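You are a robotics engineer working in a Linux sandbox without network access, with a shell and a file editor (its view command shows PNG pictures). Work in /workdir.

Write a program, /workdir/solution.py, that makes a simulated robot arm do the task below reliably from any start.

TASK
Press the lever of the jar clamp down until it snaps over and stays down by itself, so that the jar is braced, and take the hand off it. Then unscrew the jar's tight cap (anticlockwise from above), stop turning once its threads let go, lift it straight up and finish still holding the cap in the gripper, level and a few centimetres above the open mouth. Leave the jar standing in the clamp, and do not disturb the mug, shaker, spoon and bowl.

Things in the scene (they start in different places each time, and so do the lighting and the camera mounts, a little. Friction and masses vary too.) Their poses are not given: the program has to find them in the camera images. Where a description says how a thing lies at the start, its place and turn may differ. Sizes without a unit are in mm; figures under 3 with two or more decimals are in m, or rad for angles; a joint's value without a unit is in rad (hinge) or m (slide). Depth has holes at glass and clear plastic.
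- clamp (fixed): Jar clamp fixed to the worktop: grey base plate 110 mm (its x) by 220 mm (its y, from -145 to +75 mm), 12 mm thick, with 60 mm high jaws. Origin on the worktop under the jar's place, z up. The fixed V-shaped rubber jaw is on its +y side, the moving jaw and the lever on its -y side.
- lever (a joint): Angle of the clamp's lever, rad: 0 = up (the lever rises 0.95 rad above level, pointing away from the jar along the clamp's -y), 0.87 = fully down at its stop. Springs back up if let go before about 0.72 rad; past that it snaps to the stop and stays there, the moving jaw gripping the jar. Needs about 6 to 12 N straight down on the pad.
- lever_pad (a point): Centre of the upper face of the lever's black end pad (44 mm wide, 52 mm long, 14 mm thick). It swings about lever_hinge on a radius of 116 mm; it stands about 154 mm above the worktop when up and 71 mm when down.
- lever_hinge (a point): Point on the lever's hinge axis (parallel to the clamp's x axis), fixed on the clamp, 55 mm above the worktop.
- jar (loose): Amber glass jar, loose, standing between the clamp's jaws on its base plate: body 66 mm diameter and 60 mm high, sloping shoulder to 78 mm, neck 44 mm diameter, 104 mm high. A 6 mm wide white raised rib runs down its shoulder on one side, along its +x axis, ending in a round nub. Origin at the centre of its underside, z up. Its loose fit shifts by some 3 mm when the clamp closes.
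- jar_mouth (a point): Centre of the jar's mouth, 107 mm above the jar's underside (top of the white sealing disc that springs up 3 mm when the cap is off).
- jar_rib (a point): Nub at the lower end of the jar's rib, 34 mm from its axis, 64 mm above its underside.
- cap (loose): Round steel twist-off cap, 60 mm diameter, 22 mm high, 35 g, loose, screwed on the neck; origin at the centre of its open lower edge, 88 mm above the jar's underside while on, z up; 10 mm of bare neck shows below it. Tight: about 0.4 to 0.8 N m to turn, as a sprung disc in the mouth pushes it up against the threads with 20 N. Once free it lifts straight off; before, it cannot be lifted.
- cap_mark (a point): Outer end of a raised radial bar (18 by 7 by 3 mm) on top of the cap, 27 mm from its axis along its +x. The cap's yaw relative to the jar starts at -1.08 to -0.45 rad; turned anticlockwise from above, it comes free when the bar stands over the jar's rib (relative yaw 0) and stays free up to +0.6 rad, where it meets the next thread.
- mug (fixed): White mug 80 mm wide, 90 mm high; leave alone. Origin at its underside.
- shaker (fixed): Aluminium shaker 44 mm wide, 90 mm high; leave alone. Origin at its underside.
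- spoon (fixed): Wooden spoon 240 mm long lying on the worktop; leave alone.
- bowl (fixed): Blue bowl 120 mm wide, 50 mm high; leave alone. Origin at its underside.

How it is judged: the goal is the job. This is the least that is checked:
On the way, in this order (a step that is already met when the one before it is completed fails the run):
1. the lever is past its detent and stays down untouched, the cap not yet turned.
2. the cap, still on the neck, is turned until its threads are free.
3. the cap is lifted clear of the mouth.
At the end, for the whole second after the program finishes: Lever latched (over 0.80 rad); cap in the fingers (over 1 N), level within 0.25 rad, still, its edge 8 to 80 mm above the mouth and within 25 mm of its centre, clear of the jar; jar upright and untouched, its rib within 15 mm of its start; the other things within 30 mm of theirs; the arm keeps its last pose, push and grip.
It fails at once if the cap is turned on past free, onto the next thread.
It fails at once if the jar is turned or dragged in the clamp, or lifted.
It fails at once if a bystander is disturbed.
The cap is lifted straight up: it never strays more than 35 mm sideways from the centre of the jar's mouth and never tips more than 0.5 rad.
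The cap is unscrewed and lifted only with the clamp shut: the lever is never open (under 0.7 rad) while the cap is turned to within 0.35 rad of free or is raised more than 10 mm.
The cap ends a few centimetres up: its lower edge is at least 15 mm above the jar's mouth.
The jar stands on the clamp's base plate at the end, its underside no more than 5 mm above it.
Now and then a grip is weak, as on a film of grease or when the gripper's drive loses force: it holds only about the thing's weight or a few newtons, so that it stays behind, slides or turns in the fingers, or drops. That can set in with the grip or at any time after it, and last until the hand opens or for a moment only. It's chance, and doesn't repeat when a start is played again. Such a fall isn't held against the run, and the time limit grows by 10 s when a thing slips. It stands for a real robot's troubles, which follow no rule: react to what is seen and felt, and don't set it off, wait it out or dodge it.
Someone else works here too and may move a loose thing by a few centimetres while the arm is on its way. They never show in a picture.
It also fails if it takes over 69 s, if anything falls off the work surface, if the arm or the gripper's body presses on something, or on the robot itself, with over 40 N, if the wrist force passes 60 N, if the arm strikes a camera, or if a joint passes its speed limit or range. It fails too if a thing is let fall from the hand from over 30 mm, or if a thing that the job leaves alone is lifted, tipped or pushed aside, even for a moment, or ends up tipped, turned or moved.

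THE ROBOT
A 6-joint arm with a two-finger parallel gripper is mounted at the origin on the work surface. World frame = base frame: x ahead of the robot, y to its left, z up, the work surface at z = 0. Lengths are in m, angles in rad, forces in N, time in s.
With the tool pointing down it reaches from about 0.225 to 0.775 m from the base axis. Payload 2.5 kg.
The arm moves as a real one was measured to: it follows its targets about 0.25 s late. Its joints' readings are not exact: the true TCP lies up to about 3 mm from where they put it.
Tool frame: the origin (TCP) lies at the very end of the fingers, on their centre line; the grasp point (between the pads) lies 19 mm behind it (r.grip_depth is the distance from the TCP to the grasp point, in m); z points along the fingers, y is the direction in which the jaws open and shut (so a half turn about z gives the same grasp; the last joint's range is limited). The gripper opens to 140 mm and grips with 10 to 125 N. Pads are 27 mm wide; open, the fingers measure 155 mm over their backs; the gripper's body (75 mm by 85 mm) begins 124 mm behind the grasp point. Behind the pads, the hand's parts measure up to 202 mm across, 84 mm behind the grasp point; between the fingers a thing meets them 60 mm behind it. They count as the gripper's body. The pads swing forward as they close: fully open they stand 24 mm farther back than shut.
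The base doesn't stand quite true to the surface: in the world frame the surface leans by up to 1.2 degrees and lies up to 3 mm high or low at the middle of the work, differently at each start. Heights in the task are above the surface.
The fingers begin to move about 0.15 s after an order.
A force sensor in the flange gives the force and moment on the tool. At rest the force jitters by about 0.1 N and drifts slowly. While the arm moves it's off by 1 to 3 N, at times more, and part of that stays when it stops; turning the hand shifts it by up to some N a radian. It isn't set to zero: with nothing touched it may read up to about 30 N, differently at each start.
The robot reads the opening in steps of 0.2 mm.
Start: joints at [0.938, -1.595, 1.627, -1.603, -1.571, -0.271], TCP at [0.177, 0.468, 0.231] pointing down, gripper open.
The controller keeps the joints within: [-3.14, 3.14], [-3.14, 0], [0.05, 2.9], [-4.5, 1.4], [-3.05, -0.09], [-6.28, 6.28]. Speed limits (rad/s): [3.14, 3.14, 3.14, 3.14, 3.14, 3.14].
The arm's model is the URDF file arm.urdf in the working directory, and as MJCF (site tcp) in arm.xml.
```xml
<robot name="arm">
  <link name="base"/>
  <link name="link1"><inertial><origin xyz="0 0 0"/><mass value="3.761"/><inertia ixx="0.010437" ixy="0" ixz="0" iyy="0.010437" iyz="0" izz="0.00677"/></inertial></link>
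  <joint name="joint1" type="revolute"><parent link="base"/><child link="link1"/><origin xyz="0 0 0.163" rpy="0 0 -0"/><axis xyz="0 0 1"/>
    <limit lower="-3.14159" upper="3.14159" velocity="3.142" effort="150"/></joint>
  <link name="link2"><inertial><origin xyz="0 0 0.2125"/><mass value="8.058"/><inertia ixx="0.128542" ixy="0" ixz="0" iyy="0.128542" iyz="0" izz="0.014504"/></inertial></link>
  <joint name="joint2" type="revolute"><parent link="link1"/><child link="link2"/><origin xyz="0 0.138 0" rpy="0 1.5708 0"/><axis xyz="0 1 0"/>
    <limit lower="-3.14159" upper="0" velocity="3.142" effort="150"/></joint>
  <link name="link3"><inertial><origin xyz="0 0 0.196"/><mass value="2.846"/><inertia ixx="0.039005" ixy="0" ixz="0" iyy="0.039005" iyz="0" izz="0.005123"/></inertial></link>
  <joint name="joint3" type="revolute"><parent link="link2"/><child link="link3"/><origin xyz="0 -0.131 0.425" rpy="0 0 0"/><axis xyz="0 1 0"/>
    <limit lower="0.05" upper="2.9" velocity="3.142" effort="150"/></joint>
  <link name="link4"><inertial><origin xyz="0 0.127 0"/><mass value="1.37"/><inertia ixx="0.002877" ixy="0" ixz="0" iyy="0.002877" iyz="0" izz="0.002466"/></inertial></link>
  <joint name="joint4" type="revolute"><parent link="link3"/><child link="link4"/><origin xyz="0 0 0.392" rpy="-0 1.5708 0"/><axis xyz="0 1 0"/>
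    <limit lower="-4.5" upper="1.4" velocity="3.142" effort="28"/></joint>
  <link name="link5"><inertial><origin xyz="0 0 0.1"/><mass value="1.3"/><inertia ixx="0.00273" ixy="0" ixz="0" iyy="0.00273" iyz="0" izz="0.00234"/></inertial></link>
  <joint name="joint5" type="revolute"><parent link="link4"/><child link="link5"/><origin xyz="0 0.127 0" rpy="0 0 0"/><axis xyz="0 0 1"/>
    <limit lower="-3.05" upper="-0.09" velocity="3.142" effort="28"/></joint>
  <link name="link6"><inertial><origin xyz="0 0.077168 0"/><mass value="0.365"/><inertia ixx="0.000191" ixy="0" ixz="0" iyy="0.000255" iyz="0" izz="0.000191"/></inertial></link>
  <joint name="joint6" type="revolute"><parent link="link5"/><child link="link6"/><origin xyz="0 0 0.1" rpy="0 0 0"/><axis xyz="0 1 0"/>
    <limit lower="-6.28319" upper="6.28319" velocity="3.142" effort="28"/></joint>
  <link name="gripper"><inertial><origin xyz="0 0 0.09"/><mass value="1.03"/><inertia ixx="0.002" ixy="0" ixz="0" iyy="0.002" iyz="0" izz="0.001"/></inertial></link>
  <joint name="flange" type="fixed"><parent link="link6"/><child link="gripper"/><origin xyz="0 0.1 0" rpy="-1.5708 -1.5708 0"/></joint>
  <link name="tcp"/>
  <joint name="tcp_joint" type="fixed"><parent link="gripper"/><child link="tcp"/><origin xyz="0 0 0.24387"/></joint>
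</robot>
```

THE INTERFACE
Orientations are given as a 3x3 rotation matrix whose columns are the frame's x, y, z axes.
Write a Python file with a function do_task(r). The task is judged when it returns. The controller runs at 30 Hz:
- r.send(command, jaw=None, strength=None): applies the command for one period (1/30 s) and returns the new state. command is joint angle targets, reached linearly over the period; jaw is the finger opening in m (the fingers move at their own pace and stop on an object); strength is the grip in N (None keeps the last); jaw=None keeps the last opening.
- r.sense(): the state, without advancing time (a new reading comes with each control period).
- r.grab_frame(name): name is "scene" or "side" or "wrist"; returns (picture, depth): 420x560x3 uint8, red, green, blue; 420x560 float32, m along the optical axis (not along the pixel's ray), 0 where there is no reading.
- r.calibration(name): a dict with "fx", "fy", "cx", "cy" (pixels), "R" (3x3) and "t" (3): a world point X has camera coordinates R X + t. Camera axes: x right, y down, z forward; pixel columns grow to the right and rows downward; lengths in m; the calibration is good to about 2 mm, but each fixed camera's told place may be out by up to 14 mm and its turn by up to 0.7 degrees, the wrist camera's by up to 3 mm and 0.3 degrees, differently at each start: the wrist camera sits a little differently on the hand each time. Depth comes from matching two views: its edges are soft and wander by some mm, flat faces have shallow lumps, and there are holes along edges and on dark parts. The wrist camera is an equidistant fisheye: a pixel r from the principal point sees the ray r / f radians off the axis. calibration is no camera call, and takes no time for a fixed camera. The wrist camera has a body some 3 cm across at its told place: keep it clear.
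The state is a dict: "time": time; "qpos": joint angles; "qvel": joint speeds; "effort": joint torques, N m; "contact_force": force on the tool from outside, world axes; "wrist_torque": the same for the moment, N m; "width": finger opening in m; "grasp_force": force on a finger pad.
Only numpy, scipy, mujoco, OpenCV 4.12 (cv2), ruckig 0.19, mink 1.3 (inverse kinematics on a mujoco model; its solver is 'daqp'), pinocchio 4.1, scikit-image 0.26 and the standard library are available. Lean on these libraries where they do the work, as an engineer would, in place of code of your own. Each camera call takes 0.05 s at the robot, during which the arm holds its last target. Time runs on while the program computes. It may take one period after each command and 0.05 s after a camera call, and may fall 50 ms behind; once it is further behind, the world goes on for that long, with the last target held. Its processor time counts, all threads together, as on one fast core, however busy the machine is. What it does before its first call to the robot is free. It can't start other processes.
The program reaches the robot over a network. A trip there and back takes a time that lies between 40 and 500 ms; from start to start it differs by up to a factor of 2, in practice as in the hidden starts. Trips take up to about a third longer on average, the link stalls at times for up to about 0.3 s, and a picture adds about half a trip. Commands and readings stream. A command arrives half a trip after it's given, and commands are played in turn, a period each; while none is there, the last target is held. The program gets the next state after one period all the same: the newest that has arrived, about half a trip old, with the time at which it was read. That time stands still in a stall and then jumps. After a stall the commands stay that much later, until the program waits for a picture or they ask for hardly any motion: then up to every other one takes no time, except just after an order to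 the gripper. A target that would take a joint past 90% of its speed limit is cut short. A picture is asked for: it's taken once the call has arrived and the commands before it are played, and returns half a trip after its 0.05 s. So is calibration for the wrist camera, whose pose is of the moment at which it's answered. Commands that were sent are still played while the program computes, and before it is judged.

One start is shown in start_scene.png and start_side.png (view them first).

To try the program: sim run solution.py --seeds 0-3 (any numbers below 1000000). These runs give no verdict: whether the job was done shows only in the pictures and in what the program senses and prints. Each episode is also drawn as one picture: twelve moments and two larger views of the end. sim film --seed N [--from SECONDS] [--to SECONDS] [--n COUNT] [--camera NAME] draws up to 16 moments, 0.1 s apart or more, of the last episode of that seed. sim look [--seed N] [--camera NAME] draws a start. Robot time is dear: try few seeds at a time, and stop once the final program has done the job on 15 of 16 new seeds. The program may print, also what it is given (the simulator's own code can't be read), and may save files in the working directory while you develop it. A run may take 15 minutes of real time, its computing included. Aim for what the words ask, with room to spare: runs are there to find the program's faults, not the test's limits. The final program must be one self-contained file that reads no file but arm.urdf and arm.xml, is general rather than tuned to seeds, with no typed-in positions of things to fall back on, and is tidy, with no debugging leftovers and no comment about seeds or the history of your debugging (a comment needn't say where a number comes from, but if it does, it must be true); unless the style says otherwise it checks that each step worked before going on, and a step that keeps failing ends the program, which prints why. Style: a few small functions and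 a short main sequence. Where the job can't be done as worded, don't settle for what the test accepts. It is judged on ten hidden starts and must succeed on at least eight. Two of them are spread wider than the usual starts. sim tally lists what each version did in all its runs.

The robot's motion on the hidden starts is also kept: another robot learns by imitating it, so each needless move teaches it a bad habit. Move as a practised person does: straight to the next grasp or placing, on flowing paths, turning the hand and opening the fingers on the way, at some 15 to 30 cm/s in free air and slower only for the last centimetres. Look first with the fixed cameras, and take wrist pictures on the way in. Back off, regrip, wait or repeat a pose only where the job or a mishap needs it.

View /workdir/start_scene.png

View /workdir/start_side.png

```bash
cd /workdir; ls -la; cat arm.xml; sim --help; sim run --help; sim look --help; nproc
```

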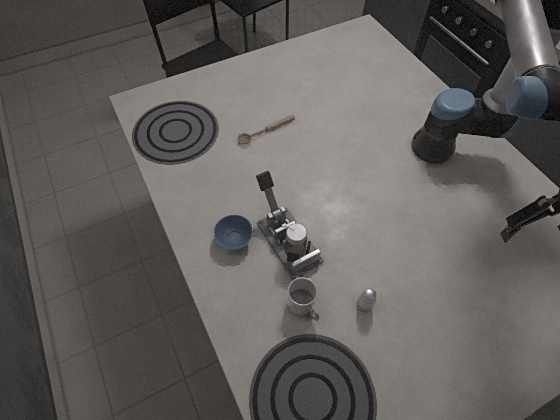

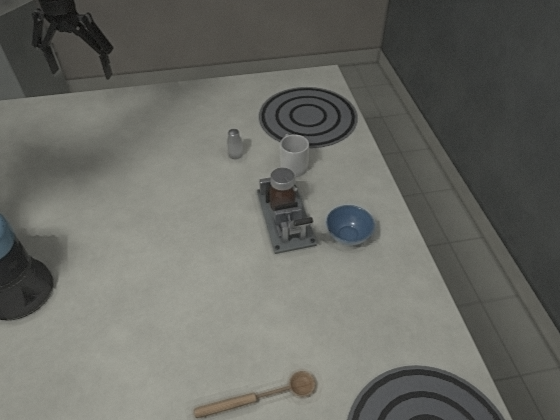

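```text
total 608
drwxr-xr-x  3 agent agent   4096 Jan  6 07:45 .
drwxr-xr-x 23 root  root    4096 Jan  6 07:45 ..
-rw-r--r--  1 agent agent   2854 Jan  1  1970 arm.urdf
-rw-r--r--  1 agent agent   1910 Jan  1  1970 arm.xml
drwxr-xr-x  2 agent agent   4096 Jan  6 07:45 pics
-rw-r--r--  1 agent agent 317327 Jan  1  1970 start_scene.png
-rw-r--r--  1 agent agent 280818 Jan  1  1970 start_side.png
<mujoco model="arm">
  <compiler angle="radian" eulerseq="XYZ"/>
  <worldbody>
    <body name="link1" pos="0 0 0.163" euler="0 0 -0">
      <joint name="joint1" axis="0 0 1" range="-3.14159 3.14159" armature="2.92"/>
      <inertial pos="0 0 0" mass="3.761" fullinertia="0.010437 0.010437 0.00677 0 0 0"/>
      <body name="link2" pos="0 0.138 0" euler="0 1.5708 0">
        <joint name="joint2" axis="0 1 0" range="-3.14159 0" armature="2.93"/>
        <inertial pos="0 0 0.2125" mass="8.058" fullinertia="0.128542 0.128542 0.014504 0 0 0"/>
        <body name="link3" pos="0 -0.131 0.425" euler="0 0 0">
          <joint name="joint3" axis="0 1 0" range="0.05 2.9" armature="2.59"/>
          <inertial pos="0 0 0.196" mass="2.846" fullinertia="0.039005 0.039005 0.005123 0 0 0"/>
          <body name="link4" pos="0 0 0.392" euler="-0 1.5708 0">
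            <joint name="joint4" axis="0 1 0" range="-4.5 1.4" armature="0.304"/>
            <inertial pos="0 0.127 0" mass="1.37" fullinertia="0.002877 0.002877 0.002466 0 0 0"/>
            <body name="link5" pos="0 0.127 0" euler="0 0 0">
              <joint name="joint5" axis="0 0 1" range="-3.05 -0.09" armature="0.299"/>
              <inertial pos="0 0 0.1" mass="1.3" fullinertia="0.00273 0.00273 0.00234 0 0 0"/>
              <body name="link6" pos="0 0 0.1" euler="0 0 0">
                <joint name="joint6" axis="0 1 0" range="-6.28319 6.28319" armature="0.292"/>
                <inertial pos="0 0.077168 0" mass="0.365" fullinertia="0.000191 0.000255 0.000191 0 0 0"/>
                <body name="gripper" pos="0 0.1 0" euler="-1.5708 -1.5708 0">
                  <inertial pos="0 0 0.090" mass="1.03" diaginertia="0.002 0.002 0.001"/>
                  <site name="tcp" pos="0 0 0.24387"/>
                </body>
              </body>
            </body>
          </body>
        </body>
      </body>
    </body>
  </worldbody>
</mujoco>usage: sim [-h] {run,look,film,tally} ...

positional arguments:
  {run,look,film,tally}

options:
  -h, --help            show this help message and exit
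usage: sim run [-h] [--seeds SEEDS] [--film] program

positional arguments:
  program

options:
  -h, --help     show this help message and exit
  --seeds SEEDS
  --film
usage: sim look [-h] [--seed SEED] [--camera CAMERA]

options:
  -h, --help       show this help message and exit
  --seed SEED
  --camera CAMERA
4
```

```bash
cd /workdir; mkdir -p data; cat > probe0.py <<'E'
import numpy as np, pickle, time, os
def do_task(r):
    d={}
    s=r.sense(); print(s, r.grip_depth, [a for a in dir(r) if not a.startswith('_')])
    for n in ("scene","side","wrist"):
        d[n]=(r.grab_frame(n), r.calibration(n)); print(n, r.sense()['time'])
    print(d['wrist'][1], d['scene'][1], d['side'][1])
    d['s']=r.sense()
    k=len(os.listdir('data'))
    pickle.dump(d,open(f'data/s{k}.pkl','wb'))
E
sim run probe0.py --seeds 0-5; ls data pics; sim film --help
```

```text
seed 0: ran (2.16 s)
  peaks (forces smoothed over 0.04 s; joint_speed as a share of its limit): {'wrist_N': 0.02, 'joint_speed': 0.0}
  printed:
    {'time': 0.0, 'qpos': array([ 0.937692, -1.5945  ,  1.6272  , -1.6035  , -1.5708  , -0.271308]), 'qvel': array([ 2.56107304e-04, -8.40011545e-05, -8.98698045e-04, -3.20328084e-04,
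           -6.12039689e-04, -2.92556687e-04]), 'effort': array([ 3.92620280e-03, -2.30186934e+01, -2.36794177e+01, -2.66058021e+00,
           -2.13354707e-02,  1.36104308e-02]), 'contact_force': array([  3.91142474,   7.20655176, -12.05112169]), 'wrist_torque': array([ 0.17700699, -0.22779498, -0.07776853]), 'grasp_force': 0.0, 'width': 0.139986} 0.0188 ['MotionError', 'calibration', 'grab_frame', 'grip_depth', 'send', 'sense']
    scene 0.1667
    side 0.425
    wrist 0.7833
    {'fx': 325.19226210127806, 'fy': 325.19226210127806, 'cx': 281.42788245775233, 'cy': 210.7647895487007, 'R': array([[ 9.35301345e-01, -3.53852112e-01,  2.78087951e-04],
           [-3.47010643e-01, -9.17063625e-01,  1.96412631e-01],
           [-6.92460000e-02, -1.83801497e-01, -9.80521290e-01]]), 't': array([6.70835308e-06, 4.66148385e-01, 5.57627399e-01])} {'fx': 401.2595797504393, 'fy': 401.2595797504393, 'cx': 277.38512484297564, 'cy': 205.55929635951256, 'R': array([[-0.88976374,  0.45605328,  0.01832728],
           [ 0.38162528,  0.76537981, -0.51822379],
           [-0.25036498, -0.45410259, -0.85504866]]), 't': array([ 0.52915152, -0.21391923,  1.48265983])} {'fx': 477.63212703666653, 'fy': 477.63212703666653, 'cx': 286.1204943436152, 'cy': 210.6578542907509, 'R': array([[ 0.9782321 , -0.20747709, -0.00390018],
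           [-0.15275252, -0.7072357 , -0.69027845],
           [ 0.14045861,  0.6758483 , -0.72353331]]), 't': array([-0.61869149,  0.1952412 ,  1.10755469])}
seed 1: ran (1.93 s)
  peaks (forces smoothed over 0.04 s; joint_speed as a share of its limit): {'wrist_N': 0.03, 'joint_speed': 0.0}
  printed:
    {'time': 0.0, 'qpos': array([ 0.937704, -1.5945  ,  1.6272  , -1.6035  , -1.5708  , -0.271296]), 'qvel': array([-4.32491666e-05,  2.50881604e-04, -9.02188461e-04,  4.26113061e-04,
            7.58423715e-04,  5.46761541e-04]), 'effort': array([-4.41959408e-01, -2.22259551e+01, -2.37127921e+01, -2.69256307e+00,
            5.03503128e-03,  3.16666729e-02]), 'contact_force': array([ 0.98719629, -7.09210213, -3.11353141]), 'wrist_torque': array([-0.06828587,  0.03241046, -0.08053427]), 'grasp_force': 0.0, 'width': 0.139986} 0.0188 ['MotionError', 'calibration', 'grab_frame', 'grip_depth', 'send', 'sense']
    scene 0.1333
    side 0.3083
    wrist 0.5917
    {'fx': 325.19226210127806, 'fy': 325.19226210127806, 'cx': 281.42788245775233, 'cy': 210.7647895487007, 'R': array([[ 9.35301356e-01, -3.53852081e-01,  2.78121796e-04],
           [-3.47010599e-01, -9.17063582e-01,  1.96412911e-01],
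           [-6.92460621e-02, -1.83801773e-01, -9.80521234e-01]]), 't': array([6.41051989e-06, 4.66148315e-01, 5.57627009e-01])} {'fx': 401.2595797504393, 'fy': 401.2595797504393, 'cx': 277.38512484297564, 'cy': 205.55929635951256, 'R': array([[-0.87940316,  0.47570685,  0.01879052],
           [ 0.39505181,  0.75119067, -0.52881626],
           [-0.26567678, -0.45761946, -0.8485283 ]]), 't': array([ 0.53193269, -0.24335425,  1.44394425])} {'fx': 477.63212703666653, 'fy': 477.63212703666653, 'cx': 286.1204943436152, 'cy': 210.6578542907509, 'R': array([[ 0.97111369, -0.23558238, -0.03793605],
           [-0.20014229, -0.71760356, -0.66707435],
           [ 0.12992792,  0.65539764, -0.74402464]]), 't': array([-0.61232329,  0.22590647,  1.1164106 ])}
seed 2: ran (2.24 s)
  peaks (forces smoothed over 0.04 s; joint_speed as a share of its limit): {'wrist_N': 0.02, 'joint_speed': 0.0}
  printed:
    {'time': 0.0, 'qpos': array([ 0.937704, -1.5945  ,  1.6272  , -1.6035  , -1.5708  , -0.271296]), 'qvel': array([-0.00055515, -0.00051699,  0.00035421,  0.00018894,  0.00046067,
           -0.00032071]), 'effort': array([ 1.13131910e-01, -2.32858197e+01, -2.36681573e+01, -2.65264224e+00,
           -1.54541414e-02, -2.45042566e-02]), 'contact_force': array([ -0.29522942,  -2.52010255, -10.40099674]), 'wrist_torque': array([ 0.08986296,  0.14225466, -0.03565184]), 'grasp_force': 0.0, 'width': 0.139986} 0.0188 ['MotionError', 'calibration', 'grab_frame', 'grip_depth', 'send', 'sense']
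    scene 0.2417
    side 0.4833
    wrist 0.875
    {'fx': 325.19226210127806, 'fy': 325.19226210127806, 'cx': 281.42788245775233, 'cy': 210.7647895487007, 'R': array([[ 9.35301367e-01, -3.53852053e-01,  2.78090930e-04],
           [-3.47010584e-01, -9.17063644e-01,  1.96412645e-01],
           [-6.92459906e-02, -1.83801516e-01, -9.80521288e-01]]), 't': array([1.11305524e-05, 4.66150267e-01, 5.57624434e-01])} {'fx': 401.2595797504393, 'fy': 401.2595797504393, 'cx': 277.38512484297564, 'cy': 205.55929635951256, 'R': array([[-0.88085135,  0.47333675, -0.00729577],
           [ 0.40590021,  0.74724566, -0.52618338],
           [-0.24361019, -0.46645069, -0.85033983]]), 't': array([ 0.54613266, -0.24062793,  1.46676594])} {'fx': 477.63212703666653, 'fy': 477.63212703666653, 'cx': 286.1204943436152, 'cy': 210.6578542907509, 'R': array([[ 0.97336566, -0.22885996,  0.01350623],
           [-0.16106869, -0.72458812, -0.67009621],
           [ 0.16314465,  0.6500732 , -0.74215137]]), 't': array([-0.6391173 ,  0.20267347,  1.10772093])}
seed 3: ran (1.9 s)
  peaks (forces smoothed over 0.04 s; joint_speed as a share of its limit): {'wrist_N': 0.02, 'joint_speed': 0.0}
  printed:
    {'time': 0.0, 'qpos': array([ 0.937704, -1.5945  ,  1.6272  , -1.6035  , -1.5708  , -0.271296]), 'qvel': array([-3.67344299e-04,  3.08965692e-04, -2.11123880e-04,  9.03884814e-04,
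           -1.41800237e-04,  3.13562731e-05]), 'effort': array([ 5.42449776e-01, -2.34693600e+01, -2.36646987e+01, -2.60799651e+00,
            3.48831634e-02, -4.81468172e-03]), 'contact_force': array([3.46899229, 0.13959171, 0.62385806]), 'wrist_torque': array([-0.00130867, -0.04589864, -0.01795585]), 'grasp_force': 0.0, 'width': 0.139986} 0.0188 ['MotionError', 'calibration', 'grab_frame', 'grip_depth', 'send', 'sense']
    scene 0.1333
    side 0.3167
    wrist 0.5583
    {'fx': 325.19226210127806, 'fy': 325.19226210127806, 'cx': 281.42788245775233, 'cy': 210.7647895487007, 'R': array([[ 9.35301299e-01, -3.53852233e-01,  2.78129849e-04],
           [-3.47010758e-01, -9.17063549e-01,  1.96412783e-01],
           [-6.92460392e-02, -1.83801645e-01, -9.80521260e-01]]), 't': array([8.28339497e-06, 4.66148622e-01, 5.57627536e-01])} {'fx': 401.2595797504393, 'fy': 401.2595797504393, 'cx': 277.38512484297564, 'cy': 205.55929635951256, 'R': array([[-0.8838172 ,  0.46731064, -0.02208903],
           [ 0.40846422,  0.74778006, -0.52343286],
           [-0.22808801, -0.47164155, -0.85178055]]), 't': array([ 0.55674672, -0.23620822,  1.45126525])} {'fx': 477.63212703666653, 'fy': 477.63212703666653, 'cx': 286.1204943436152, 'cy': 210.6578542907509, 'R': array([[ 0.97376584, -0.22566329,  0.02926037],
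           [-0.14702477, -0.72208363, -0.67600218],
           [ 0.17367731,  0.65396583, -0.73631847]]), 't': array([-0.61414462,  0.18880714,  1.07040209])}
seed 4: ran (2.21 s)
  peaks (forces smoothed over 0.04 s; joint_speed as a share of its limit): {'wrist_N': 0.02, 'joint_speed': 0.0}
  printed:
    {'time': 0.0, 'qpos': array([ 0.937704, -1.5945  ,  1.6272  , -1.6035  , -1.5708  , -0.271296]), 'qvel': array([ 1.96485116e-04,  3.36858231e-04,  6.63880850e-04, -1.05149507e-03,
            5.24856637e-04, -9.97294571e-05]), 'effort': array([-3.18268639e-01, -2.23224587e+01, -2.37373850e+01, -2.68301244e+00,
           -4.96277441e-02, -1.85651147e-02]), 'contact_force': array([-8.80766674, -0.87632843, -2.58390196]), 'wrist_torque': array([ 0.00333861,  0.27366139, -0.08895168]), 'grasp_force': 0.0, 'width': 0.139986} 0.0188 ['MotionError', 'calibration', 'grab_frame', 'grip_depth', 'send', 'sense']
    scene 0.1917
    side 0.425
    wrist 0.85
    {'fx': 325.19226210127806, 'fy': 325.19226210127806, 'cx': 281.42788245775233, 'cy': 210.7647895487007, 'R': array([[ 9.35301405e-01, -3.53851952e-01,  2.78099617e-04],
           [-3.47010481e-01, -9.17063667e-01,  1.96412722e-01],
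           [-6.92459898e-02, -1.83801598e-01, -9.80521272e-01]]), 't': array([4.52716099e-06, 4.66147965e-01, 5.57627134e-01])} {'fx': 401.2595797504393, 'fy': 401.2595797504393, 'cx': 277.38512484297564, 'cy': 205.55929635951256, 'R': array([[-0.86957403,  0.49372942,  0.00850137],
           [ 0.40722541,  0.7267451 , -0.55318083],
           [-0.27929998, -0.4775697 , -0.83301783]]), 't': array([ 0.50504485, -0.22779723,  1.50306732])} {'fx': 477.63212703666653, 'fy': 477.63212703666653, 'cx': 286.1204943436152, 'cy': 210.6578542907509, 'R': array([[ 0.9874414 , -0.15720578, -0.01567894],
           [-0.12710157, -0.73154389, -0.66984231],
           [ 0.09383325,  0.66342285, -0.74233782]]), 't': array([-0.60053916,  0.17641424,  1.16967567])}
seed 5: ran (2.08 s)
  peaks (forces smoothed over 0.04 s; joint_speed as a share of its limit): {'wrist_N': 0.02, 'joint_speed': 0.0}
  printed:
    {'time': 0.0, 'qpos': array([ 0.937704, -1.5945  ,  1.6272  , -1.6035  , -1.5708  , -0.271308]), 'qvel': array([-1.31467155e-06,  7.00963205e-04, -1.16863112e-03, -4.36680119e-04,
           -3.63991874e-04,  2.76399765e-04]), 'effort': array([-3.73158500e-04, -2.33895698e+01, -2.37076420e+01, -2.62243951e+00,
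           -6.46696780e-02,  1.58451078e-02]), 'contact_force': array([ 1.51963523, -8.42924205, -1.69498483]), 'wrist_torque': array([-0.51158641, -0.16381542,  0.34555548]), 'grasp_force': 0.0, 'width': 0.139986} 0.0188 ['MotionError', 'calibration', 'grab_frame', 'grip_depth', 'send', 'sense']
    scene 0.1167
    side 0.4833
    wrist 0.7417
    {'fx': 325.19226210127806, 'fy': 325.19226210127806, 'cx': 281.42788245775233, 'cy': 210.7647895487007, 'R': array([[ 9.35301366e-01, -3.53852055e-01,  2.78065006e-04],
           [-3.47010582e-01, -9.17063646e-01,  1.96412639e-01],
           [-6.92460126e-02, -1.83801501e-01, -9.80521289e-01]]), 't': array([1.15407886e-05, 4.66150188e-01, 5.57624924e-01])} {'fx': 401.2595797504393, 'fy': 401.2595797504393, 'cx': 277.38512484297564, 'cy': 205.55929635951256, 'R': array([[-0.90836657,  0.41755337,  0.02278932],
           [ 0.34509701,  0.77929025, -0.52308198],
           [-0.23617414, -0.46728566, -0.85197764]]), 't': array([ 0.57952377, -0.18498561,  1.45470527])} {'fx': 477.63212703666653, 'fy': 477.63212703666653, 'cx': 286.1204943436152, 'cy': 210.6578542907509, 'R': array([[ 0.97060799, -0.23967021, -0.02187063],
           [-0.18687046, -0.69326632, -0.6960325 ],
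           [ 0.15165608,  0.67966168, -0.71767711]]), 't': array([-0.5999376 ,  0.23755953,  1.11282058])}
6 run
data:
s0.pkl
s1.pkl
s2.pkl
s3.pkl
s4.pkl
s5.pkl

pics:
usage: sim film [-h] [--seed SEED] [--from START] [--to STOP] [--n N]
                [--camera CAMERA]

options:
  -h, --help       show this help message and exit
  --seed SEED
  --from START
  --to STOP
  --n N
  --camera CAMERA
```

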